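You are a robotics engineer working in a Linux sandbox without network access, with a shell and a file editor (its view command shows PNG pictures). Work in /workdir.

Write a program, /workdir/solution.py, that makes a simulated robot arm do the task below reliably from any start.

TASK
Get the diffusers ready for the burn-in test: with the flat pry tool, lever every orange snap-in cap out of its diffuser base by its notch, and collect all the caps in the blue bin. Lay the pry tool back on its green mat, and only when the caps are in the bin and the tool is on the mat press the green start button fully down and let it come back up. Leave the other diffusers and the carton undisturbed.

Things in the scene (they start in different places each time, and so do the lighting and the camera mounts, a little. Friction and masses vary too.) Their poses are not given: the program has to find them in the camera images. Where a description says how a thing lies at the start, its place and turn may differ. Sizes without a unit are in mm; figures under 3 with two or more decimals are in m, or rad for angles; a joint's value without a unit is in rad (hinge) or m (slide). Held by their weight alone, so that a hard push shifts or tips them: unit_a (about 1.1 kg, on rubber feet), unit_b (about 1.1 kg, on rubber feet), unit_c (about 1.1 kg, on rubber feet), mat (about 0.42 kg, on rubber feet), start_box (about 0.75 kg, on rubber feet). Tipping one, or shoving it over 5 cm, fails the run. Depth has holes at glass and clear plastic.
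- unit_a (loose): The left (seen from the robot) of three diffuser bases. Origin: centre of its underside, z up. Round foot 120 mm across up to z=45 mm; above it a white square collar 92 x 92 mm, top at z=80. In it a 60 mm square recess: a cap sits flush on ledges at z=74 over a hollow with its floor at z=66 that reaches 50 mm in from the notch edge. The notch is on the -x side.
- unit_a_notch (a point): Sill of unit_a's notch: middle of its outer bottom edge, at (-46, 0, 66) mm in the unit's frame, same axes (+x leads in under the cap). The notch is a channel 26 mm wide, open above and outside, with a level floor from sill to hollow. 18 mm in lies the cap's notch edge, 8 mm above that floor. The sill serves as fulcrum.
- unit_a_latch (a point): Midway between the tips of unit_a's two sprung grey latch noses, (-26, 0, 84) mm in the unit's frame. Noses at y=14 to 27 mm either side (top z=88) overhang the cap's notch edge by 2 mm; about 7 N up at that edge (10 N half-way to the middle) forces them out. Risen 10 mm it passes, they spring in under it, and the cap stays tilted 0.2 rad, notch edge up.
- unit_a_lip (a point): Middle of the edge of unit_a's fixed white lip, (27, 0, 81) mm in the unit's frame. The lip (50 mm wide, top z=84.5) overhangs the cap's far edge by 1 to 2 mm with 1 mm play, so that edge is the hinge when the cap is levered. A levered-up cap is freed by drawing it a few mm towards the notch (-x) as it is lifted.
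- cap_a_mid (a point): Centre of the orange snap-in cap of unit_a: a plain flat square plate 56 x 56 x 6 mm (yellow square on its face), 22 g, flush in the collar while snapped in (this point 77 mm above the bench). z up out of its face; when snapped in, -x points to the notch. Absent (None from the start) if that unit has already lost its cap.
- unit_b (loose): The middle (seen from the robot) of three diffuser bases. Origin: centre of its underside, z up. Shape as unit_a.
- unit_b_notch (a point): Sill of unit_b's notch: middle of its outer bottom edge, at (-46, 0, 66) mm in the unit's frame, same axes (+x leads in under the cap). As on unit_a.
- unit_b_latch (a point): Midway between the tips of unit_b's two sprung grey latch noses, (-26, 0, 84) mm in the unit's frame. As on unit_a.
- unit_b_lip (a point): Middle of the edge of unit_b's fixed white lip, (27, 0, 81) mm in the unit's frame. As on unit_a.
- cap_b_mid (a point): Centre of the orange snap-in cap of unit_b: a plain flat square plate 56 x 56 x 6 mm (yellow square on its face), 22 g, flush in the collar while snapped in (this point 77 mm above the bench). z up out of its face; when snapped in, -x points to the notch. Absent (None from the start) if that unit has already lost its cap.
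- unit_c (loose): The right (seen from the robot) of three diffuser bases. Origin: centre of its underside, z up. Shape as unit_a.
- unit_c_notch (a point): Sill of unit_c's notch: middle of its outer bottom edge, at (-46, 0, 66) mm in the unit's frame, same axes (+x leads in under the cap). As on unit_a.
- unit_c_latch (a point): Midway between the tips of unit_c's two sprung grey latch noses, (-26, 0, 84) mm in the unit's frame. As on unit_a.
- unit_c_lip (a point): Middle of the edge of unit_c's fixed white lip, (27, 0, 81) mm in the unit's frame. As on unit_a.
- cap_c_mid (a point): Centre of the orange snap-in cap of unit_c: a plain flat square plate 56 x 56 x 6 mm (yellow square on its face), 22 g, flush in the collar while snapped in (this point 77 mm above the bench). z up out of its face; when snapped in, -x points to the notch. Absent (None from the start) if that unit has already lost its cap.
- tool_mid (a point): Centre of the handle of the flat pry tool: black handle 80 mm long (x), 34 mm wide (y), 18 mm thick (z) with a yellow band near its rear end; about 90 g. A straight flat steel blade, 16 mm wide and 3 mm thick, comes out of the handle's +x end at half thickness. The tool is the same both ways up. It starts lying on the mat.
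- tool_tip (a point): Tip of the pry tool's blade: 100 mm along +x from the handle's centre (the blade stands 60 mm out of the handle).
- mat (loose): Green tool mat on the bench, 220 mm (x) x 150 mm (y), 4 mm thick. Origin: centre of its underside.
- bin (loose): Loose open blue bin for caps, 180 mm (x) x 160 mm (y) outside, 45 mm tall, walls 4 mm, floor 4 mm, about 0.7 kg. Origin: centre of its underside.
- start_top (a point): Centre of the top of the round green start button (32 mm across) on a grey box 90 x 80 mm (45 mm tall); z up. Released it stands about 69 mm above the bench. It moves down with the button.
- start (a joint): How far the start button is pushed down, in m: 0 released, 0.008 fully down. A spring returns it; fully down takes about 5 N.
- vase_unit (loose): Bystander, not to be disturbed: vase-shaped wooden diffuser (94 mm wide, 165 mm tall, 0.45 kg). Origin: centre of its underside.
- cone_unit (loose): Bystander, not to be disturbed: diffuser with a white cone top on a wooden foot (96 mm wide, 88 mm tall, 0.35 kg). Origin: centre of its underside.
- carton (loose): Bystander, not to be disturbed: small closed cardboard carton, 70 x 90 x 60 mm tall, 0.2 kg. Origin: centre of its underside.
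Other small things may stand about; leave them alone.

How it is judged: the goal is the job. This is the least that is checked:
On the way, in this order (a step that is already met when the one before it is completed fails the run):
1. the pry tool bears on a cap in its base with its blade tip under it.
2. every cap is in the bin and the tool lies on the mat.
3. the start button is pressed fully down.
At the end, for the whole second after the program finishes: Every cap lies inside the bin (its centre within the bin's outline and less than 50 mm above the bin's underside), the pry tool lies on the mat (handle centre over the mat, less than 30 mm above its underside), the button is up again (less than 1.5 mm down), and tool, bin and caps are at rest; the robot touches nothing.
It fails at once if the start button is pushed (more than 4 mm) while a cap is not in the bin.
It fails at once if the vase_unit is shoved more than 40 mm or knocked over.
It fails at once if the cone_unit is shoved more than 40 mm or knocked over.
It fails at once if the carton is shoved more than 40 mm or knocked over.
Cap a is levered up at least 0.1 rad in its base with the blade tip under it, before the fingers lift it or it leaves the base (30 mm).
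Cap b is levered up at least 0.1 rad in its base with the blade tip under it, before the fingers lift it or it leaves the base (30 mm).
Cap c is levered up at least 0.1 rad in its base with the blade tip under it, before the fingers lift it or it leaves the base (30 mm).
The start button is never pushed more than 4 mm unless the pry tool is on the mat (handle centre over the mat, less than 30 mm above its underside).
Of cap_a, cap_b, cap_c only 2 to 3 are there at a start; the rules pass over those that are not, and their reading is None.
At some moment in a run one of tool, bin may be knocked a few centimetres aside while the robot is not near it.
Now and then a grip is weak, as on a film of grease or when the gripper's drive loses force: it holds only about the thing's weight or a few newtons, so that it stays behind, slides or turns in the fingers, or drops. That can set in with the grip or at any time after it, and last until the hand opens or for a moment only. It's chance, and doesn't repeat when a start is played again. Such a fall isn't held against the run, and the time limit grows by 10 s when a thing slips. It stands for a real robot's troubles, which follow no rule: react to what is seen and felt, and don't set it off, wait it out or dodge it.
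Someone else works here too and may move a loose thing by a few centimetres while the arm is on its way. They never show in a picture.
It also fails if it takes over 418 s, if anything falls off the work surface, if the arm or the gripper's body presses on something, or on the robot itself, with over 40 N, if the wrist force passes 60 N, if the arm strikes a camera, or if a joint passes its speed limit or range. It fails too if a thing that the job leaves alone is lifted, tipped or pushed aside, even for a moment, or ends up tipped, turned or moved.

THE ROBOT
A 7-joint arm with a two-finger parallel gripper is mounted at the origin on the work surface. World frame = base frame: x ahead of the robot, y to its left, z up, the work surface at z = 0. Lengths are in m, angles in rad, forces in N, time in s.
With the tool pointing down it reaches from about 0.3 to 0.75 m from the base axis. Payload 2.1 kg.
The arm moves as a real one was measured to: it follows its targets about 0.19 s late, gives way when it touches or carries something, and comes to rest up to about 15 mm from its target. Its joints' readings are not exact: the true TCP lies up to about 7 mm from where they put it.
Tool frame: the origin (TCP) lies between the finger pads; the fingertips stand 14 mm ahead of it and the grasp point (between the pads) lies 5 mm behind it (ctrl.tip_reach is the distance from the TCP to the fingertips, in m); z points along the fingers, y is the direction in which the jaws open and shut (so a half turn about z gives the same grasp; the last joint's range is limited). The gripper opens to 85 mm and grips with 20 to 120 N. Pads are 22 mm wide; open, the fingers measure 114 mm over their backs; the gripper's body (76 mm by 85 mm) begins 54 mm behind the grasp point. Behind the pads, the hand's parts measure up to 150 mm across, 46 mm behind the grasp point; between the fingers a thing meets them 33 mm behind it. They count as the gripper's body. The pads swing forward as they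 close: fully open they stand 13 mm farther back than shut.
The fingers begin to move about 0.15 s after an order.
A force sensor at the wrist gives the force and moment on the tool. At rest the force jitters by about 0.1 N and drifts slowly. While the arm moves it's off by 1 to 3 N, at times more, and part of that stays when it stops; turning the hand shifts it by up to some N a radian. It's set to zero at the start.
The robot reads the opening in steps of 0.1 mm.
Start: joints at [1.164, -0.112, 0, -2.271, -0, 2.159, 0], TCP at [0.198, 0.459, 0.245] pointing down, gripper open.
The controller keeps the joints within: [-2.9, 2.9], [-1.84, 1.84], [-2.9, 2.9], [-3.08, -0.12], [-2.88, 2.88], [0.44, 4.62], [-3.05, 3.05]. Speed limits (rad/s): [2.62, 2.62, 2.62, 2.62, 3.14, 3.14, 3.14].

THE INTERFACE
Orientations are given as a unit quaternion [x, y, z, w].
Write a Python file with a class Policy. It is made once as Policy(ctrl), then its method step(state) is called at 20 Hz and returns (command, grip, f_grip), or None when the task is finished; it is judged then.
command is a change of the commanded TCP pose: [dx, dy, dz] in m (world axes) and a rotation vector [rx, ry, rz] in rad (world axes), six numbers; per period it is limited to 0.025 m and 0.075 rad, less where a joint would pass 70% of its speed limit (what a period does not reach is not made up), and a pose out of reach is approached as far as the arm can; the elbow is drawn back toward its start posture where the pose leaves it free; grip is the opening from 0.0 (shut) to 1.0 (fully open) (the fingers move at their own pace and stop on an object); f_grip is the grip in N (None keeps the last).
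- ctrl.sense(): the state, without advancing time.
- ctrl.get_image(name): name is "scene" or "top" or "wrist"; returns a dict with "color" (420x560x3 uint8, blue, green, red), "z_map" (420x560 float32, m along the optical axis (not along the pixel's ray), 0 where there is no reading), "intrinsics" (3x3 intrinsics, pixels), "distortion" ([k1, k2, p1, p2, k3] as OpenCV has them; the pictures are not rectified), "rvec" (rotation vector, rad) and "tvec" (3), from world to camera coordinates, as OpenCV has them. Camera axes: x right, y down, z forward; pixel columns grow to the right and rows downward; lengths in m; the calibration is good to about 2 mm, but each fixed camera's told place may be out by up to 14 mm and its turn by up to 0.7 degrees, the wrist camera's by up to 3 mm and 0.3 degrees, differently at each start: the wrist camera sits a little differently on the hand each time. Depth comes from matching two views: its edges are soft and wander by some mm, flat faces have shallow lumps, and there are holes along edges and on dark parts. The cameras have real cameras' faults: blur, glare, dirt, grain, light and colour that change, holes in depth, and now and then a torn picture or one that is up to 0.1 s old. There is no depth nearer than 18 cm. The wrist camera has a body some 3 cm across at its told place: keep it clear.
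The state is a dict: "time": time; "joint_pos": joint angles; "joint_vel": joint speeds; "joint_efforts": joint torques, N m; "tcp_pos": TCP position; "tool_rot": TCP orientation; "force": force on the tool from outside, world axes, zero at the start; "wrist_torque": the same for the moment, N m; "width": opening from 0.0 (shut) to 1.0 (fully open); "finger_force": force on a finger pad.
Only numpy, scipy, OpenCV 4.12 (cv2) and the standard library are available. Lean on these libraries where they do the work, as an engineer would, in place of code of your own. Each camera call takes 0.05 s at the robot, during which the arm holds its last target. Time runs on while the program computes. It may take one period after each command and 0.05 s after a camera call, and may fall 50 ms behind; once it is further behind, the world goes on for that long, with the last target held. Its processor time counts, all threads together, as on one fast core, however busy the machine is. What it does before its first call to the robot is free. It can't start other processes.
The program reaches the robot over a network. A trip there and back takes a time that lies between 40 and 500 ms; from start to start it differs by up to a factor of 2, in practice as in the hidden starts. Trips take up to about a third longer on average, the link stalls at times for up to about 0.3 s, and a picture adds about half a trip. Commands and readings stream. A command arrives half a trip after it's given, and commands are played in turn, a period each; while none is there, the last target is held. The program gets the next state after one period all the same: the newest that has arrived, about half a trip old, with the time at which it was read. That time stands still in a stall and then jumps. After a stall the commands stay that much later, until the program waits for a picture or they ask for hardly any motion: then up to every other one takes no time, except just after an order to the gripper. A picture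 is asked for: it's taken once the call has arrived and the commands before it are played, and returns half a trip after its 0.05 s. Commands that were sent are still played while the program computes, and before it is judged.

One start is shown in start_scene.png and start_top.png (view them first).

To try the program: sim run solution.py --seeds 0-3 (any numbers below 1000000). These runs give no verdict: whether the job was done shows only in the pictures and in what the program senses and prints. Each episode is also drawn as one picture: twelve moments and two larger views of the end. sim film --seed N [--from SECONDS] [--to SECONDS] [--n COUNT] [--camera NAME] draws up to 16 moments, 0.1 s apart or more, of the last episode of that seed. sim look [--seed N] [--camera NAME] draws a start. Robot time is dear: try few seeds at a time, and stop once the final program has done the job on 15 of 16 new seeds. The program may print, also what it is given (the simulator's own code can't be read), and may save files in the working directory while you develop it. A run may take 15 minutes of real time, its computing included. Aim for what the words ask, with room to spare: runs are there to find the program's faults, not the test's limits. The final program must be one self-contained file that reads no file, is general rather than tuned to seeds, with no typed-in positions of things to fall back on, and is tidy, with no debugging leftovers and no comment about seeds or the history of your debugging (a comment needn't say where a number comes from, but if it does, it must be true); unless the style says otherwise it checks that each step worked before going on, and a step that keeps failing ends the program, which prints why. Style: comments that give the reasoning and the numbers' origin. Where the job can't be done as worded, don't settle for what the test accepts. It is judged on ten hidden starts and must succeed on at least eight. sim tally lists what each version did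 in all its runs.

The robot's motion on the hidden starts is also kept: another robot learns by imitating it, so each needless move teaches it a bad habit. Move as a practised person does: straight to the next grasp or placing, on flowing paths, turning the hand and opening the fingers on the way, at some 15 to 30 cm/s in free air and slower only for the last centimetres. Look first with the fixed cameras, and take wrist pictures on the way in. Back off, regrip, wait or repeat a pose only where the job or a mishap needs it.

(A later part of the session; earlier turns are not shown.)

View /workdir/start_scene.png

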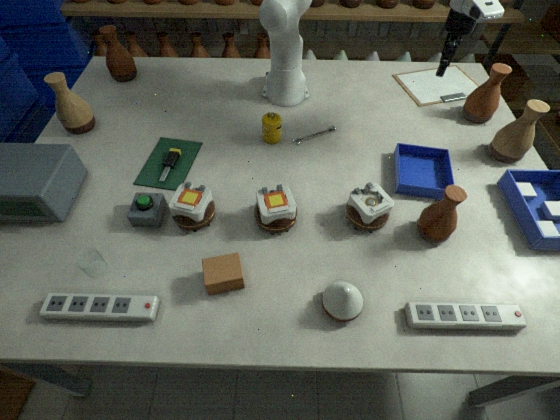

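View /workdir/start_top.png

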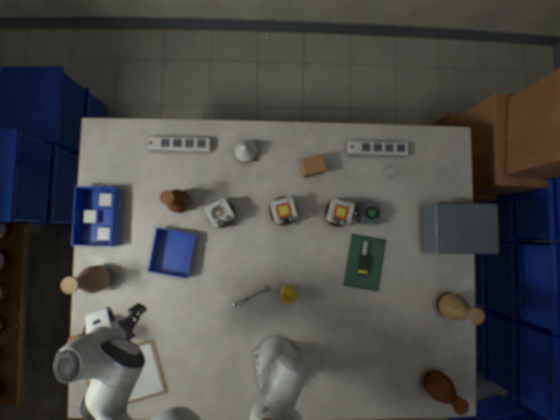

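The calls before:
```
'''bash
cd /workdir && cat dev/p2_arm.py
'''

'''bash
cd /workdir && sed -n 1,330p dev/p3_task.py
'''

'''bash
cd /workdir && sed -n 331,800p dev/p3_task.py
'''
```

```text

# ------------------------------------------------------------------------------- moving

# The arm's readings match Franka FR3 kinematics (modified DH: a, d, alpha).
DH = [(0, 0.333, 0), (0, 0, -np.pi / 2), (0, 0.316, np.pi / 2), (0.0825, 0, np.pi / 2),
      (-0.0825, 0.384, -np.pi / 2), (0, 0, np.pi / 2), (0.088, 0, np.pi / 2)]
FLANGE, TCP = 0.107, 0.2664
FINGERS_DOWN = Rotation.from_euler("x", np.pi)

# It behaves like springs and dampers in the joints and at the flange, working against dry
# friction. Rounded from fits to logged joint torques and speeds (SI units).
JOINT_SPRING, FLANGE_SPRING = np.diag([40, 30, 50, 25, 35, 25, 10]), np.diag([400] * 3 + [15] * 3)
JOINT_DAMPER, FLANGE_DAMPER = np.diag([4, 6, 5, 5, 3, 2, 1]), np.diag([37] * 3 + [2] * 3)
FRICTION = np.array([0.85, 1.0, 0.75, 0.74, 0.8, 0.73, 0.28])
SAG = np.array([0.0, -0.88, -0.1, 0.39, 0.1, -0.03, -0.06])
ELBOW_PULL = 0.047   # share of joint 3's angle that the controller takes back each period
LAG = 0.10           # about the dampers' own lag; only departures from it are made up for
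JOINT_INERTIA, FLANGE_MASS = np.diag([0.5, 0.5, 0.3, 0.3, 0.1, 0.1, 0.1]), 5.0  # rough estimates

TRIM = np.repeat([0.012, 0.03], 3)  # the most that feedback may add, in m and rad

FAST, BRISK, SLOW, CREEP = 0.28, 0.17, 0.06, 0.035  # m/s
TURN_RATE = 0.9                                    # rad/s
BLEND = np.hanning(11)[1:-1] / np.hanning(11).sum()


def kinematics(q):
    """The hand's position and turn, and the Jacobians of the TCP and of the flange."""
    link, pivots, spins = np.eye(4), [], []
    for (a, d, alpha), angle in zip(DH, q):
        ca, sa, c, s = np.cos(alpha), np.sin(alpha), np.cos(angle), np.sin(angle)
        link = link @ np.array([[c, -s, 0, a], [s * ca, c * ca, -sa, -sa * d],
                                [s * sa, c * sa, ca, ca * d], [0, 0, 0, 1]])
        pivots.append(link[:3, 3])
        spins.append(link[:3, 2])
    ends = [pivots[-1] + out * spins[-1] for out in (TCP, FLANGE)]
    return (ends[0], Rotation.from_matrix(link[:3, :3]) * FINGERS_DOWN,
            *(np.hstack([np.cross(spins, end - pivots), spins]).T for end in ends))


def turn_of(pose):
    return Rotation.from_euler("ZYX", [pose[3], -pose[4], pose[5]])


def twist(a, b):
    """The shift and the rotation vector that lead from pose a to pose b."""
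    return np.r_[b[:3] - a[:3], (turn_of(b) * turn_of(a).inv()).as_rotvec()]


def hand(pos, yaw, lean=0.0, roll=0.0):
    """A pose, with its yaw counted so that the last joint stays inside its range of 3.05."""
    radial = azimuth(pos)
    return np.r_[pos, radial + np.clip(wrap(yaw - radial), -2.85, 2.85), lean, roll]


def shifted(pose, ahead=0.0, up=0.0):
    return pose + np.r_[ahead * np.cos(pose[3]), ahead * np.sin(pose[3]), up, 0, 0, 0]


def finger_reach(opening):
    """How far the fingertips stand beyond the TCP: 14 mm shut, 1 mm open, on a circular arc."""
    return np.sqrt(0.0572 ** 2 - (opening / 2 - 0.0049) ** 2) - 0.043


class Stretch:
    """Works out how far ahead of a path the target must be for the arm to be on the path.

    Left alone, friction holds the hand 5 to 10 mm short, which is more than the notch allows,
    and the readings come too late (about 0.5 s) to mend that on the move.
    """

    SWINGS = np.linspace(-1, 1, 161) ** 3 * 0.05

    def __init__(self, q):
        self.q = np.array(q)
        self.sliding = np.zeros(7)  # which way each joint last moved, -1 to 1
        self.slack = np.zeros(7)    # stretch of the springs along the elbow's free swing
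        self.step = np.zeros(7)
        self.inverse = None

    def follow(self, pose, weight):
        """Move the model's joints on to a pose; returns the shift and turn to add to it."""
        pos, turn, tcp, flange = kinematics(self.q)
        self.inverse = tcp.T @ np.linalg.inv(tcp @ tcp.T + 1e-4 * np.eye(6))
        step = self.inverse @ np.r_[pose[:3] - pos, (turn_of(pose) * turn.inv()).as_rotvec()]
        give = np.linalg.inv(JOINT_SPRING + flange.T @ FLANGE_SPRING @ flange)
        damper = JOINT_DAMPER + flange.T @ FLANGE_DAMPER @ flange

        # The elbow's swing decides which way joints 1 and 3 rub. It settles where the
        # stretch needed equals the stretch that the controller's pull leaves.
        free = np.linalg.svd(tcp)[2][-1]
        slack = free @ self.slack - ELBOW_PULL * free[2] * (self.q[2] + self.slack[2])
        steps = step + self.SWINGS[:, None] * free
        sliding = np.clip(self.sliding + steps / 0.001, -1, 1)
        needed = (0.95 * FRICTION * sliding + SAG + weight * tcp[2] + steps @ damper / DT) @ give
        best = np.abs(needed @ free - (slack - self.SWINGS)).argmin()
        self.q += steps[best]
        self.sliding, self.slack = sliding[best], free * (slack - self.SWINGS[best])
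        # Inertia would carry the hand a few mm past the end of a fast move.
        accel, self.step = (step - self.step) / DT ** 2, step
        inertia = JOINT_INERTIA + FLANGE_MASS * flange[:3].T @ flange[:3]
        second_order = give @ (inertia - LAG * damper) + LAG ** 2 / 2 * np.eye(7)
        return tcp @ (needed[best] - LAG * step / DT + second_order @ accel)


class Arm:
    """Streams a smooth path to the robot and makes the soft, sticky arm follow it closely.

    The task moves `goal` along straight lines; a 0.45 s window rounds these into `wanted`,
    so that lines given one after another flow together. The generators yield once a period.
    """

    def __init__(self, state):
        self.pose = np.r_[np.zeros(3), azimuth(state["tcp_pos"]), 0.0, 0.0]
        self.forces = deque(maxlen=3)
        self.read(state)
        self.goal = self.wanted = self.pose
        self.window = deque([self.pose] * len(BLEND), len(BLEND))
        self.past = deque([self.pose] * 22, 22)
        self.stretch = Stretch(state["joint_pos"])
        self.leads = deque([np.zeros(6)] * 3, 3)
        self.trim = np.zeros(6)  # what the model leaves over
        self.touching = False    # then being off the path is no error to be trimmed away
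        self.sent = self.pose[:3], turn_of(self.pose)
        self.opening, self.squeeze, self.weight = JAW, 40.0, 0.0

    def read(self, state):
        self.state = state
        yaw, pitch, roll = (Rotation.from_quat(state["tool_rot"]) * FINGERS_DOWN).as_euler("ZYX")
        self.pose = np.r_[state["tcp_pos"], self.pose[3] + wrap(yaw - self.pose[3]), -pitch, roll]
        self.forces.append(state["force"])
        self.force = np.median(self.forces, axis=0)  # even a light touch gives a single spike
        self.width = state["width"] * JAW

    def update_trim(self):
        """On slow stretches, integrate the distance between the reading and the path.

        The reading belongs to a command sent 0.3 to 1.1 s ago; the nearest of those is taken,
        so that the link's varying delay isn't mistaken for an error.
        """
        due = np.array(self.past)[:-5]
        if not self.touching and np.abs(np.diff(due[:, :3], axis=0)).max() < 0.17 * DT:
            due = np.linspace(due[:-1], due[1:], 5).reshape(-1, 6)
            misses = np.linalg.norm((due - self.pose) * [1, 1, 1, 0.2, 0.2, 0.2], axis=1)
            error = np.clip(twist(self.pose, due[misses.argmin()]), -TRIM / 4, TRIM / 4)
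            self.trim = np.clip(self.trim + 0.4 * DT * error, -TRIM, TRIM)

    def command(self):
        # The model runs a period ahead, so that its jumps at reversals can be spread over
        # three periods without coming late.
        pose = self.wanted
        self.window.append(self.goal)
        self.wanted = BLEND @ self.window
        self.past.append(self.wanted)
        self.update_trim()
        self.leads.append(self.stretch.follow(self.wanted, self.weight))
        lead = np.mean(self.leads, axis=0) + self.trim
        shift = pose[:3] + lead[:3] - self.sent[0]
        spin = (Rotation.from_rotvec(lead[3:]) * turn_of(pose) * self.sent[1].inv()).as_rotvec()
        # Stay under the controller's limits (25 mm, 0.075 rad, 70% of 2.62 rad/s), since
        # whatever it cuts off is lost.
        scale = 1 / max(1, np.linalg.norm(shift) / 0.024, np.linalg.norm(spin) / 0.072,
                        np.abs(self.stretch.inverse @ np.r_[shift, spin]).max() / (1.5 * DT))
        self.sent = self.sent[0] + scale * shift, Rotation.from_rotvec(scale * spin) * self.sent[1]
        return scale * np.r_[shift, spin], float(np.clip(self.opening / JAW, 0, 1)), self.squeeze

    def move(self, poses, speed, turn_rate=TURN_RATE):
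        """Take the goal through one pose or several, at a steady pace."""
        way = np.vstack([self.goal, poses])
        legs = np.diff(way, axis=0)
        times = np.r_[0, np.cumsum(1e-6 + np.maximum(np.linalg.norm(legs[:, :3], axis=1) / speed,
                                                     np.linalg.norm(legs[:, 3:], axis=1) / turn_rate))]
        for time in np.linspace(0, times[-1], max(1, round(times[-1] / DT)) + 1)[1:]:
            self.goal = np.array([np.interp(time, times, column) for column in way.T])
            yield

    def hold(self, seconds):
        for _ in range(round(seconds / DT)):
            yield

    def finish(self, extra=0.0):
        """Let the window run out, so that the goal itself has been sent."""
        while not np.allclose(self.past[-2], self.goal, rtol=0, atol=1e-9):
            yield
        yield from self.hold(extra)

    def halt(self):
        """Give up the path and go back to the last reading, which takes off any pressure."""
        self.window.extend([self.wanted] * len(BLEND))
        self.goal = self.pose

    def caught_up(self, state):
        """After a picture every command has been played, and the arm should be at its goal.

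        If it rests farther off than friction explains, the controller has cut a command
        short (at a limit of reach or speed), and that part is owed again.
        """
        self.read(state)
        self.past.extend([self.wanted] * len(self.past))
        owed = twist(self.pose, self.wanted)
        at_rest = np.abs(state["joint_vel"]).max() < 0.02
        if at_rest and not self.touching and np.any(np.abs(owed) > 1.3 * TRIM):
            self.sent = self.sent[0] - owed[:3], Rotation.from_rotvec(-owed[3:]) * self.sent[1]
```

```text

# ------------------------------------------------------------------------------- the job

GRIP_AHEAD = 0.012   # the steel blade puts the tool's centre of mass ahead of the handle's
TOOL_WEIGHT = 0.9
TOOL_SQUEEZE = 110.0  # the pads have to resist the lever's moment by friction alone
CAP_SQUEEZE = 30.0    # light, so that a cap that catches turns in the pads
ENTRY_PITCH = np.radians(-5)  # tip down, so that the tip finds the floor, not the sill
ENTRY, DEPTH = 0.009, 0.037   # tip past the sill: mid-channel, then 19 mm under the cap
# At that depth this pitch raises the cap's edge by 14 mm (10 mm passes the latch) and
# leaves the handle's rear end 15 mm above the bench.
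LEVER_PITCH = np.radians(25)
PRELOAD = 0.006      # at the arm's measured 0.5 N/mm, 3 N keep the blade on floor and sill
HAND_MOMENT = 1.42   # N m on the wrist per sine of lean from hand and tool, measured
TRIES = 6


class Mishap(Exception):
    """A step didn't work; the job goes on after a fresh look."""


class GiveUp(Exception):
    """A step keeps failing, or something can't be found at all."""


@dataclass(eq=False)
class Cap:
    thing: Thing
    levered: bool = False
    tried: bool = False  # levered at with the present grip, but the latch wasn't felt


def same_way(yaw, towards, period=np.pi / 2):
    """Of the equivalent headings of a square (or an oblong), the one nearest to another."""
    return towards + wrap(yaw - towards, period)


def nearest(things, pos, within):
    return min((t for t in things if t and apart(t.pos, pos) < within),
               key=lambda t: apart(t.pos, pos), default=None)


def intrusions(points, tips, frame, opening):
    """How far each point reaches up into a hand whose fingertips are at a place, in rising order."""
    x, y, z = ((points - tips) @ frame).T
    out = np.abs(y) - opening / 2
    # The hand's underside above its fingertips: camera, body, the linkage flaring out, pads.
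    # The body tapers towards the fingers, as the wrist camera's view past it shows.
    under = np.where(np.hypot(x - CAMERA_AT[0], y - CAMERA_AT[1]) < 0.03, 0.115, np.inf)
    under = np.where((np.abs(x) < 0.04) & (np.abs(y) < 0.045), 0.05 + 1.15 * np.abs(x), under)
    under = np.where((np.abs(x) < 0.02) & (out > 0.010) & (out < 0.036), 1.5 * out - 0.005, under)
    under = np.where((np.abs(x) < 0.011) & (out > -0.001) & (out <= 0.010), 0.0, under)
    return np.sort(z - under)


def latch_felt(stroke, sill, yaw):
    """Whether the moment about the sill peaked while the cap was forcing the noses out.

    Measured: a peak of 0.4 to 0.6 N m near a pitch of 0.22 rad, over noise of about 0.1.
    """
    side, moments, loaded = axes(yaw)[:, 1], [], []
    for pose, state in stroke:
        sensor = pose[:3] + axes(*pose[3:])[:, 2] * TCP
        moment = (state["wrist_torque"] + np.cross(sensor - sill, state["force"])) @ side
        moments.append(moment - HAND_MOMENT * np.sin(pose[4]))
        loaded.append(0.1 < pose[4] < 0.38)
    peaks = ndimage.uniform_filter1d(moments, 2)[loaded]
    return peaks.max(initial=-np.inf) - np.median(moments) > 0.2


class Policy:
    def __init__(self, ctrl):
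        self.ctrl = ctrl
        self.arm = None
        self.job = self.run()
        self.tool = self.mat = self.bin = self.button = None
        self.caps = []         # those not yet in the bin
        self.binned = 0
        self.skyline = None    # points on whatever stands on the bench
        self.held = None       # width of what is in the fingers
        self.carried = None    # the cap in the fingers
        self.tip = None        # blade tip in the hand frame, while the tool is held
        self.regrip = False    # the tool is held, but not well enough to lever with
        self.side_error = 0.0  # where the wrist camera sees the middle of the jaws
        self.upset = False     # a mishap has made what is known doubtful
        self.readings = []     # (pose, state) since a stroke began

    def step(self, state):
        if self.arm is None:
            self.arm = Arm(state)
        self.arm.read(state)
        self.readings.append((self.arm.pose, state))
        try:
            next(self.job)
        except StopIteration:
            return None
        except GiveUp as why:
            self.say(f"giving up: {why}")
            return None
        self.arm.weight = 0.0 if self.tip is None else TOOL_WEIGHT
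        return self.arm.command()

    def say(self, text):
        print(f"{self.arm.state['time']:5.1f} s: {text}")

    def run(self):
        """Always do the first thing that is still undone, so any mishap leads back into the job."""
        self.first_survey()
        attempts = Counter()
        while True:
            task, *subject = self.next_task()
            stage = task.__name__, self.binned, sum(cap.levered for cap in self.caps)
            attempts[stage] += 1
            if attempts[stage] > TRIES * (2 if task == self.recover else 1):
                raise GiveUp(f"{task.__name__} has been tried {TRIES} times without getting further")
            try:
                if (yield from task(*subject)):
                    return
            except Mishap as why:
                self.say(f"{task.__name__}: {why}")
                self.upset = True

    def next_task(self):
        # Levering goes from right to left: the wrist camera's depth has a shadow on the
        # hand's right, so each base is looked at from its right. Collecting takes the nearest.
        seated = sorted((cap for cap in self.caps if not cap.levered), key=lambda cap: azimuth(cap.thing.pos))
        caps = sorted(self.caps, key=lambda cap: apart(cap.thing.pos, self.arm.goal))
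        if self.upset:
            return (self.recover,)
        if self.carried:
            return (self.bin_cap,)
        if self.tip is not None:
            return (self.lever, seated[0]) if seated and not self.regrip else (self.lay_tool,)
        if seated or not self.tool_on_mat():
            return (self.take_tool,)
        return (self.take_cap, caps[0]) if caps else (self.press_start,)

    def tool_on_mat(self):
        return self.mat.covers(self.tool.pos, MAT, 0.02) and self.tool.pos[2] < 0.04

    def in_bin(self, thing):
        return self.bin.covers(thing.pos, BIN, 0.01) and thing.pos[2] < 0.045

    # --- looking

    def picture(self, name):
        view = View(name, self.ctrl.get_image(name))
        self.arm.caught_up(self.ctrl.sense())
        return view

    def first_survey(self):
        """Find everything with the fixed cameras, the sharper one first."""
        caps = []
        for name in ("scene", "top") * 3:
            view = self.picture(name)
            self.tool = self.tool or find_tool(view)
            self.mat = self.mat or find_mat(view)
            self.bin = self.bin or find_bin(view)
            self.button = self.button or find_button(view)
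            caps += [cap for cap in find_caps(view) if not nearest(caps, cap.pos, 0.06)]
            if self.skyline is None:
                self.skyline = find_skyline(view)
            missing = [what for what in ("tool", "mat", "bin", "button") if not getattr(self, what)]
            # There are two or three caps: two are believed once both cameras have been asked.
            if not missing and len(caps) >= (3 if name == "scene" else 2):
                break
        if missing or not caps:
            raise GiveUp(f"the fixed cameras don't show: {', '.join(missing) or 'any cap'}")
        self.caps = [Cap(thing) for thing in caps]
        self.say(f"{len(caps)} caps to do")

    def survey(self, cameras):
        """Look again, with no more cameras than it takes. True if nothing is unaccounted for."""
        tool, loose, binned = self.tool if self.tip is not None else None, [], []
        expected = [cap for cap in self.caps if cap is not self.carried]
        for name in cameras:
            view = self.picture(name)
            if view.fixed:
                self.bin = find_bin(view, self.bin) or self.bin
                self.button = find_button(view) or self.button
            # The cameras disagree by up to 20 mm, so tool and mat come from the same picture.
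            fresh = None if tool else find_tool(view)
            if fresh or (view.fixed and self.tip is not None):
                self.mat = find_mat(view, self.mat) or self.mat
            tool = tool or fresh
            for thing in find_caps(view, True):
                in_hand = self.carried and np.linalg.norm(thing.pos - self.arm.pose[:3]) < 0.06
                if not in_hand and not nearest(loose + binned, thing.pos, 0.045):
                    (binned if self.in_bin(thing) else loose).append(thing)
            if view.fixed and tool and len(loose) >= len(expected) and (binned or not self.binned):
                break
        self.tool = tool or self.tool

        unseen = []
        for cap in expected:
            thing = nearest(loose, cap.thing.pos, 0.07)
            if thing:
                cap.thing = thing
                loose = [other for other in loose if other is not thing]
            else:
                unseen.append(cap)
        for cap in [cap for cap in unseen if cap.levered]:
            if loose:  # it has fallen somewhere else
                cap.thing = loose.pop()
                unseen.remove(cap)
            elif binned and self.bin.covers(cap.thing.pos, BIN, -0.05):  # it fell into the bin
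                self.count_binned(cap)
                unseen.remove(cap)
        # What is left over was missed at the start, or has come back out of the bin.
        self.caps += [Cap(thing, abs(thing.pos[2] - COLLAR_TOP) > 0.015) for thing in loose]
        return tool is not None and not unseen

    def count_binned(self, cap):
        self.caps.remove(cap)
        self.binned += 1
        self.say(f"cap {self.binned} is in the bin")

    def look(self, find, what, at, steady=0.1):
        """Take a wrist picture at the end of the present move, and find something in it.

        A picture can be 0.1 s older than its pose, so the arm comes to rest first. A spoilt
        one is taken again; after that glare is suspected and the camera swings round the place.
        """
        arm = self.arm
        for attempt in range(4):
            if attempt == 2:
                swing = -0.3 if arm.goal[4] > 0.2 else 0.3
                turn = axes(arm.goal[3], swing) @ axes(arm.goal[3]).T
                pos = at + turn @ (arm.goal[:3] - at) + 0.02 * UP
                yield from self.travel(np.r_[pos, arm.goal[3:] + [0, swing, 0]])
            if attempt in (0, 2):
                yield from self.watched(arm.finish(steady))
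            view = self.picture("wrist")
            self.check_hold()
            found = find(view)
            if found:
                return found, view
        raise Mishap(f"the wrist camera doesn't show the {what}")

    # --- moving with care

    def headroom(self, pose):
        """How much higher the hand must be at a pose to pass 25 mm over everything."""
        frame = axes(*pose[3:])
        parts = [([0, 0, -0.02], 0.065), (CAMERA_AT - 0.02 * UP, 0.04)]
        if self.tip is not None:
            parts.append((self.tip, 0.04))
        lift = 0.0
        for offset, radius in parts:
            at = pose[:3] + frame @ offset
            under = self.skyline[apart(self.skyline.T, at) < radius]
            lift = max(lift, under[:, 2].max(initial=0.0) + 0.025 - at[2])
        return lift

    def travel(self, pose):
        """Go to a pose in free air: straight, but bowed over tall things and round the base."""
        way = np.linspace(self.arm.goal, shifted(pose, up=self.headroom(pose)), 13)
        bow = np.sin(np.linspace(0, np.pi, 13))
        radius = np.hypot(*way[:, :2].T)
        wide_of_base = max(0.0, min(0.38, radius[0], radius[-1]) - radius.min())
        way[:, :2] *= (1 + bow * wide_of_base / radius)[:, None]
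        way[:, 2] += bow * max(self.headroom(p) / b for p, b in zip(way[2:-2], bow[2:-2]))
        yield from self.watched(self.arm.move(way[1:], FAST), 20)

    def descend(self, pose, limit=14):
        """Come down on a pose from straight above, slowly only for the last 12 mm."""
        arm = self.arm
        yield from self.watched(arm.move([shifted(pose, up=0.045), shifted(pose, up=0.012)], BRISK), limit)
        yield from self.watched(arm.move(pose, SLOW), limit)
        arm.touching = True
        yield from self.watched(arm.finish(), limit)

    def rise(self, height):
        """Straight up to a height, or by 30 mm if it's already there."""
        goal = self.arm.goal
        yield from self.watched(self.arm.move(shifted(goal, up=max(0.03, height - goal[2])), FAST))
        self.arm.touching = False

    def watched(self, motion, limit=np.inf):
        """Run a motion, but stop if the load is lost or the force changes by over a limit."""
        before = self.arm.force
        for _ in motion:
            yield
            self.check_hold()
            if np.linalg.norm(self.arm.force - before) > limit:
                self.arm.halt()
                raise Mishap("the hand met something")

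    def check_hold(self):
        if self.held and self.arm.width < self.held - 0.008:
            # Until it is seen again, it is taken to lie under where the hand was.
            lost = self.carried.thing if self.carried else self.tool
            if self.arm.pose[2] > lost.pos[2] + 0.04 or apart(self.arm.pose, lost.pos) > 0.04:
                lost.pos = np.r_[self.arm.pose[:2], 0.02]
            self.held = self.tip = self.carried = None
            raise Mishap("it slipped out of the fingers")

    def weak(self):
        return self.arm.state["finger_force"] < 0.4 * self.arm.squeeze

    def grip(self, squeeze, least, most):
        """Close the fingers and check by their force and width that they have the thing."""
        arm = self.arm
        arm.opening, arm.squeeze = 0.0, squeeze
        for _ in range(round(1.6 / DT)):
            width = arm.width
            yield
            if arm.width < least or (arm.width < most and not self.weak() and width - arm.width < 0.003):
                break
        if self.weak() or not least < arm.width < most:
            raise Mishap(f"no firm grip ({arm.width * 1000:.0f} mm, {arm.state['finger_force']:.0f} N)")
        self.held = arm.width

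    def release(self, opening):
        """Open the fingers. They start 0.15 s after the order, a little before the arm would."""
        self.arm.opening = opening
        self.held = self.tip = self.carried = None
        yield from self.arm.hold(0.2)

    def recover(self):
        """After a mishap: let go of what isn't held properly, rise, and look at everything."""
        arm = self.arm
        self.upset = False
        if self.held is None:
            yield from self.release(max(arm.opening, 0.06, min(arm.width + 0.012, JAW)))
        if arm.goal[2] < 0.15:
            yield from self.rise(0.16)
        arm.touching = False
        yield from self.watched(arm.finish())
        if not self.survey(("wrist", "scene", "top")):
```

```text
            # The arm may be what hides it: swing 0.6 rad round the base and look again.
            yaw = azimuth(arm.goal) - np.copysign(0.6, arm.goal[1])
            yield from self.travel(hand(axes(yaw) @ [0.42, 0, 0.24], yaw))
            yield from self.watched(arm.finish())
            self.survey(("scene", "top"))

    def blocked(self, view, tips, frame, opening):
        """By how much the hand must stay above a place for its fingertips; negative if it has room."""
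        # The wrist picture's 40 highest points are left out as stray depth. Tall things may
        # be behind the fingers in it, so those come from the fixed camera.
        close = intrusions(view.near(tips, 0.13), tips, frame, opening)[:-40]
        tall = intrusions(self.skyline[self.skyline[:, 2] > 0.11], tips, frame, opening)
        return max(view.bench_z(tips) - tips[2], *close[-1:], *tall[-1:])

    # --- the tool

    def look_at_tool(self):
        # From 0.11 m above, the whole handle shows clear of the fingers and has depth.
        above = self.tool.pos + axes(self.tool.yaw) @ [GRIP_AHEAD + 0.01, 0, 0.11]
        yield from self.travel(hand(above, self.tool.yaw))
        self.tool, view = yield from self.look(
            lambda view: nearest([find_tool(view)], self.tool.pos, 0.15), "tool", self.tool.pos)
        return view

    def take_tool(self):
        arm = self.arm
        arm.opening = opening = 0.060
        view = yield from self.look_at_tool()
        tool = self.tool
        frame = axes_on(tool.normal, tool.yaw)
        centre = tool.pos - frame[:, 2] * HANDLE_THICK / 2
        tip = centre + frame[:, 0] * TIP_AHEAD

        # The fingertips go to 3 mm above the handle's underside. If something stands beside
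        # its balance point, the handle is taken farther along and later gripped afresh.
        lean = np.clip(np.arcsin(frame[2, 0]), -0.5, 0.5)
        held_as, options = axes(tool.yaw, lean), []
        for ahead in (GRIP_AHEAD, -0.005, 0.027, -0.022):
            tips = centre + held_as @ [ahead, -self.side_error, -0.006]
            short = max(0.0, self.blocked(view, tips, held_as, opening) + 0.002)
            options.append((max(short, 0.005), tips + held_as[:, 2] * (short + finger_reach(HANDLE_WIDE))))
        grasp = hand(min(options, key=lambda option: option[0])[1], tool.yaw, lean)
        yield from self.descend(grasp)
        yield from self.grip(TOOL_SQUEEZE, 0.012, 0.040)

        self.tip = (tip - arm.pose[:3]) @ axes(*arm.pose[3:]) * [1, 0, 1]
        self.regrip = self.held < 0.026 or tool.tilt > 0.2 or not self.grip_in_place()
        for cap in self.caps:
            cap.tried = False
        if tip[2] < 0.09 and nearest([cap.thing for cap in self.caps], tip, 0.05):
            # It was left hanging in a notch, and is drawn out before it is lifted.
            yield from self.watched(arm.move(shifted(grasp, -0.035, 0.002), SLOW), 10)
        yield from self.rise(0.10)
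        if self.weak() and self.tool_on_mat():
            self.say("the grip has gone weak, so the tool is set back")
            yield from self.descend(grasp)
            yield from self.release(opening)
            yield from self.rise(0.10)
        else:
            self.say("the tool is in hand")

    def grip_in_place(self):
        return abs(self.tip[0] + GRIP_AHEAD - TIP_AHEAD) < 0.010 and abs(self.tip[2]) < 0.015

    def check_tool(self, view):
        """Update where the tool sits in the hand, and whether it has to be gripped afresh."""
        band = band_in_hand(view)
        self.regrip |= self.weak()
        if band is None:
            return  # feeling for the notch's floor will still show a tool that has turned
        # The band's upper face is 9.5 mm above the blade's axis unless the tool has turned;
        # the light alone moves this reading by up to 2.5 mm.
        sunk = self.tip[2] + 0.0095 - band[2]
        self.tip[:2] = band[0] + BAND_BEHIND + TIP_AHEAD, band[1]
        turned = abs(sunk) > 0.0045
        if turned:
            self.tip[2] -= max(sunk, 0.0)
        if turned or not self.grip_in_place():
            self.regrip = True
        elif not self.regrip:
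            self.side_error = band[1]

    def lever(self, cap):
        arm = self.arm
        # Fingers and handle hide what lies straight ahead, so the base is looked at on the
        # way in, from 0.115 m to its right and with the hand leaning back.
        yaw = same_way(cap.thing.yaw, azimuth(cap.thing.pos))
        yield from self.travel(hand(cap.thing.pos + axes(yaw) @ [-0.06, -0.115, 0.085], yaw, 0.35))

        def find_base(view):
            thing = nearest(find_caps(view), cap.thing.pos, 0.09)
            if thing and self.seated(view, thing):
                thing.yaw = notch_yaw(view, thing)
            return thing if thing and thing.yaw is not None else None

        cap.thing, view = yield from self.look(find_base, "cap and its notch", cap.thing.pos, 0.15)
        self.check_tool(view)
        if not self.seated(view, cap.thing):
            cap.levered = True
            self.say("the cap is seen to be up")
            return
        if self.regrip or cap.tried:
            self.regrip = True
            self.say("the tool has shifted or is held weakly, and is gripped afresh")
            return
        yaw = cap.thing.yaw
        sill = cap.thing.pos + axes(yaw) @ SILL
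        tip = self.tip.copy()

        def blade(depth, height, pitch=ENTRY_PITCH):
            """The hand's pose for a height of the blade: at its tip, or tip up, over the sill."""
            frame = axes(yaw, pitch)
            along = frame[:, 0] if pitch > 0 else axes(yaw)[:, 0]
            at = sill + UP * height + along * depth + frame[:, 2] * BLADE_THICK / 2
            return hand(at - frame @ tip, yaw, pitch)

        # Come down into the open part of the channel: a miss then only presses on the base,
        # whereas some 9 N from the side would tip it. The latches stand 22 mm above the floor.
        yield from self.watched(arm.move(blade(ENTRY, 0.055), FAST), 14)
        yield from self.watched(arm.move(blade(ENTRY, 0.022), BRISK), 14)
        yield from self.watched(arm.move(blade(ENTRY, 0.008), SLOW), 14)
        floor = yield from self.feel_floor(lambda height: blade(ENTRY, height))
        floor -= sill[2]
        if abs(floor) > 0.0055 or self.weak():
            # 14 mm or more too high is the top of the base; less, and the tool has turned.
            self.regrip = floor < 0.011
            raise Mishap(f"the blade stopped {floor * 1000:.0f} mm above the notch's floor")
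        sill[2] += floor

        self.readings = []
        try:
            yield from self.watched(arm.move(blade(DEPTH, -PRELOAD), CREEP), 8)
            arc = [blade(DEPTH, -PRELOAD, pitch) for pitch in np.linspace(0, LEVER_PITCH, 8)]
            yield from self.watched(arm.move(arc, SLOW, 0.35), 20)
            yield from self.watched(arm.hold(0.3), 20)
            out = [blade(DEPTH - 0.008, 0.002, 0.25), blade(-0.003, 0.008, 0.2)]
            yield from self.watched(arm.move(out, SLOW, 0.6), 20)
        except Mishap:
            if self.held:  # lifting with the blade still under the cap would lift the base
                yield from arm.move(shifted(arm.goal, -0.035, 0.002), SLOW)
            raise
        yield from self.watched(arm.move(blade(-0.005, 0.05, 0.25), BRISK), 10)
        arm.touching = False
        # Without the snap, the next look at this base settles whether the cap is up.
        cap.levered = latch_felt(self.readings, sill, yaw)
        cap.tried = not cap.levered
        self.say(f"levered, floor {floor * 1000:.1f}" if cap.levered else "the latch wasn't felt")

    @staticmethod
    def seated(view, cap):
        """Flat at the collar's height; a levered cap stands at 0.2 rad."""
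        return cap.tilt < 0.1 and abs(cap.pos[2] - view.bench_z(cap.pos) - COLLAR_TOP) < 0.007

    def feel_floor(self, pose_at):
        """Lower the blade until its tip bears on something; returns the height of that."""
        arm = self.arm
        self.readings = []
        arm.touching = True
        for below in (PRELOAD, PRELOAD + 0.005):
            yield from self.watched(arm.move(pose_at(-below), CREEP), 10)
            for waited, _ in enumerate(self.watched(arm.finish(0.7), 10)):
                yield
                # The first readings stem from the descent, before anything was touched.
                free = np.median([state["force"][2] for _, state in self.readings[:8]])
                still = np.ptp([pose[2] for pose, _ in self.readings[-4:]]) < 0.0008
                fresh = arm.state["time"] - self.readings[-4:][0][1]["time"] > 2 * DT
                if waited >= 6 and still and fresh and arm.force[2] - free > 1.3:
                    return (arm.pose[:3] + axes(*arm.pose[3:]) @ self.tip)[2] - BLADE_THICK / 2
        self.regrip = True
        raise Mishap("the blade found no floor")

    def lay_tool(self):
        arm = self.arm

        def place(mat):
            # Lengthwise, with the handle's centre 20 mm behind the mat's so that the blade
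            # is on it too. A knock of a few centimetres then leaves the tool on the mat.
            yaw = same_way(mat.yaw, azimuth(mat.pos), np.pi)
            offset = [TIP_AHEAD - 0.02 - self.tip[0], -self.tip[1], HANDLE_THICK / 2 - self.tip[2]]
            return hand(mat.pos + axes(yaw) @ offset, yaw)

        yield from self.travel(shifted(place(self.mat), up=0.11))
        self.mat, view = yield from self.look(lambda view: find_mat(view, self.mat), "mat", self.mat.pos, 0.0)
        self.check_tool(view)
        down = place(self.mat)
        if self.held < 0.026:
            # Gripped on edge: rolled past its tipping angle of 0.5 rad, it falls flat.
            down[2] += 0.018
            down[5] = 0.65
        laid = Thing(self.mat.pos + axes(down[3]) @ [-0.02, 0, HANDLE_THICK], down[3], UP)
        try:
            yield from self.descend(down)
        except Mishap:
            if self.held is None or arm.pose[2] > down[2] + 0.05:
                raise  # otherwise a tool that hangs crooked has just met the mat early
        self.tool = laid
        yield from self.release(0.060)
        yield from self.rise(0.10)
        self.say("the tool is on the mat")

    # --- the caps

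    def plan_cap_grasp(self, view, cap, opening):
        """The plainest grasp that gets 4 mm of the cap's edges between the pads, and its slope.

        Off-centre and leaning grasps are for a cap that has fallen against something.
        """
        options = []
        headings = same_way(cap.yaw, azimuth(cap.pos)) + np.array([0, 0.5, -0.5, 1]) * np.pi
        for aside, lean in ((0, 0), (-0.016, 0), (0.016, 0), (-0.016, 0.45), (0.016, -0.45)):
            for yaw in headings:
                face, held_as = axes_on(cap.normal, yaw), axes(yaw, lean)
                # A tilted cap is taken half-way to its high edge, where it stands clear.
                ahead = np.clip(np.clip(face[2, 0] * 0.1, -0.014, 0.014) + aside, -0.02, 0.02)
                tips = cap.pos + face @ [ahead, -self.side_error, 0] - 0.010 * UP
                # They go 2 mm into what the cap lies on: the soft arm rides up, and a cap is
                # only 6 mm thick while the camera's height may be 3 mm out.
                short = max(0.0, self.blocked(view, tips, held_as, opening)) - 0.002
                # A slope along the pads adds overlap at one end; one across them costs it.
                bite = 0.008 - short + 0.011 * abs(held_as[2, 0] - face[2, 0]) - abs(face[2, 1]) * CAP / 2
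                grasp = hand(tips + held_as[:, 2] * (short + finger_reach(CAP)), yaw, lean)
                if bite > 0.004:
                    return grasp, face[2, 0]
                options.append((bite, grasp, face[2, 0]))
        # Nothing is sure to fit: the best is tried a little lower, under the force guard.
        bite, grasp, slope = max(options, key=lambda option: option[0])
        return shifted(grasp, up=max(bite - 0.004, -0.012)), slope

    def take_cap(self, cap):
        arm = self.arm
        arm.opening = opening = 0.070
        yaw = same_way(cap.thing.yaw, azimuth(cap.thing.pos))
        # This puts the camera 0.22 m from the cap; depth begins at 0.18 m.
        yield from self.travel(hand(cap.thing.pos + axes(yaw) @ [-0.005, 0, 0.095], yaw, 0.12))
        cap.thing, view = yield from self.look(
            lambda view: nearest(find_caps(view, True), cap.thing.pos, 0.09), "cap", cap.thing.pos)
        if self.in_bin(cap.thing):
            self.count_binned(cap)
            return
        if self.seated(view, cap.thing) and notch_yaw(view, cap.thing) is not None:
            cap.levered = False
            self.say("the cap is still snapped in")
            return

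        grasp, slope = self.plan_cap_grasp(view, cap.thing, opening)
        yield from self.descend(grasp)
        yield from self.grip(CAP_SQUEEZE, CAP - 0.006, CAP + 0.006)
        self.carried = cap
        try:
            if abs(slope) > 0.1:
                # Drawn uphill, its low edge comes out from under the lip (2 mm overhang).
                yield from self.watched(arm.move(shifted(grasp, np.sign(slope) * 0.007, 0.004), 0.025), 12)
            yield from self.watched(arm.move(shifted(arm.goal, up=0.012), SLOW), 12)
        except Mishap:
            self.held = self.carried = None  # it has caught, and pulling on would lift the base
            raise
        if abs(slope) > 0.1 and grasp[2] > COLLAR_TOP:
            # Going on the way it was drawn takes the cap out over open bench.
            yield from self.watched(arm.move(shifted(arm.goal, np.sign(slope) * 0.04, 0.025), BRISK))
            arm.touching = False
        else:
            yield from self.rise(0.12)

    def bin_cap(self):
        def place(box):
            # The cap's far edge hangs some 12 mm below the TCP; this lets it go a few mm
            # above the floor or the caps already there.
            yaw = same_way(box.yaw, azimuth(box.pos))
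            return hand(box.pos + axes(yaw) @ [-0.012, 0, 0.020 + CAP_THICK * self.binned], yaw)

        cap = self.carried
        yield from self.travel(shifted(place(self.bin), up=0.11))
        self.bin, _ = yield from self.look(lambda view: find_bin(view, self.bin), "bin", self.bin.pos, 0.0)
        yield from self.descend(place(self.bin))
        yield from self.release(CAP + 0.014)
        self.count_binned(cap)
        yield from self.rise(0.11)

    # --- the button

    def press_start(self):
        arm = self.arm
        arm.opening, arm.squeeze = 0.0, 40.0
        yaw = azimuth(self.button.pos)
        above = hand(self.button.pos + 0.095 * UP, yaw, 0.1)
        yield from self.travel(above)
        yield from arm.finish()
        # Pressing too early can't be undone, so everything is checked at the last moment.
        if not self.survey(("scene", "top", "wrist")):
            view = yield from self.look_at_tool()
            self.mat = find_mat(view, self.mat) or self.mat
            if self.tool_on_mat():
                yield from self.travel(above)
        if self.next_task()[0] != self.press_start:
            self.say("not everything is in its place yet")
            return False

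        def look_for_button(view):
            return nearest([find_button(view)], self.button.pos, 0.1)

        self.button, _ = yield from self.look(look_for_button, "button", self.button.pos, 0.0)
        touch = hand(self.button.pos + axes(yaw) @ [0, -self.side_error, self.ctrl.tip_reach], yaw)
        yield from self.watched(arm.move([shifted(touch, up=0.04), shifted(touch, up=0.01)], BRISK), 14)
        # Aiming 22 mm past the end of the travel loads the soft arm to about 12 N.
        self.readings, free, arm.touching = [], arm.force[2], True
        yield from self.watched(arm.move(shifted(touch, up=-BUTTON_TRAVEL - 0.022), 0.045), 35)
        yield from self.watched(arm.finish(0.1), 35)
        yield from arm.move(touch, 0.1)
        yield from self.rise(touch[2] + 0.07)
        after, _ = yield from self.look(look_for_button, "button", self.button.pos, 0.0)

        # Well over the spring's 5 N, that far down, can only be the end stop.
        pressed = ndimage.median_filter([state["force"][2] for _, state in self.readings], 5).max() - free
        sunk = touch[2] - min(pose[2] for pose, _ in self.readings)
        if pressed < 8 or abs(sunk - BUTTON_TRAVEL) > 0.007:
            raise Mishap(f"the button didn't reach its stop ({pressed:.0f} N, {sunk * 1000:.0f} mm)")
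        if after.pos[2] < self.button.pos[2] - 0.004:
            raise Mishap("the button stayed down")
        self.say(f"done: the button took {pressed:.0f} N at {sunk * 1000:.0f} mm and is up again")
        return True
```

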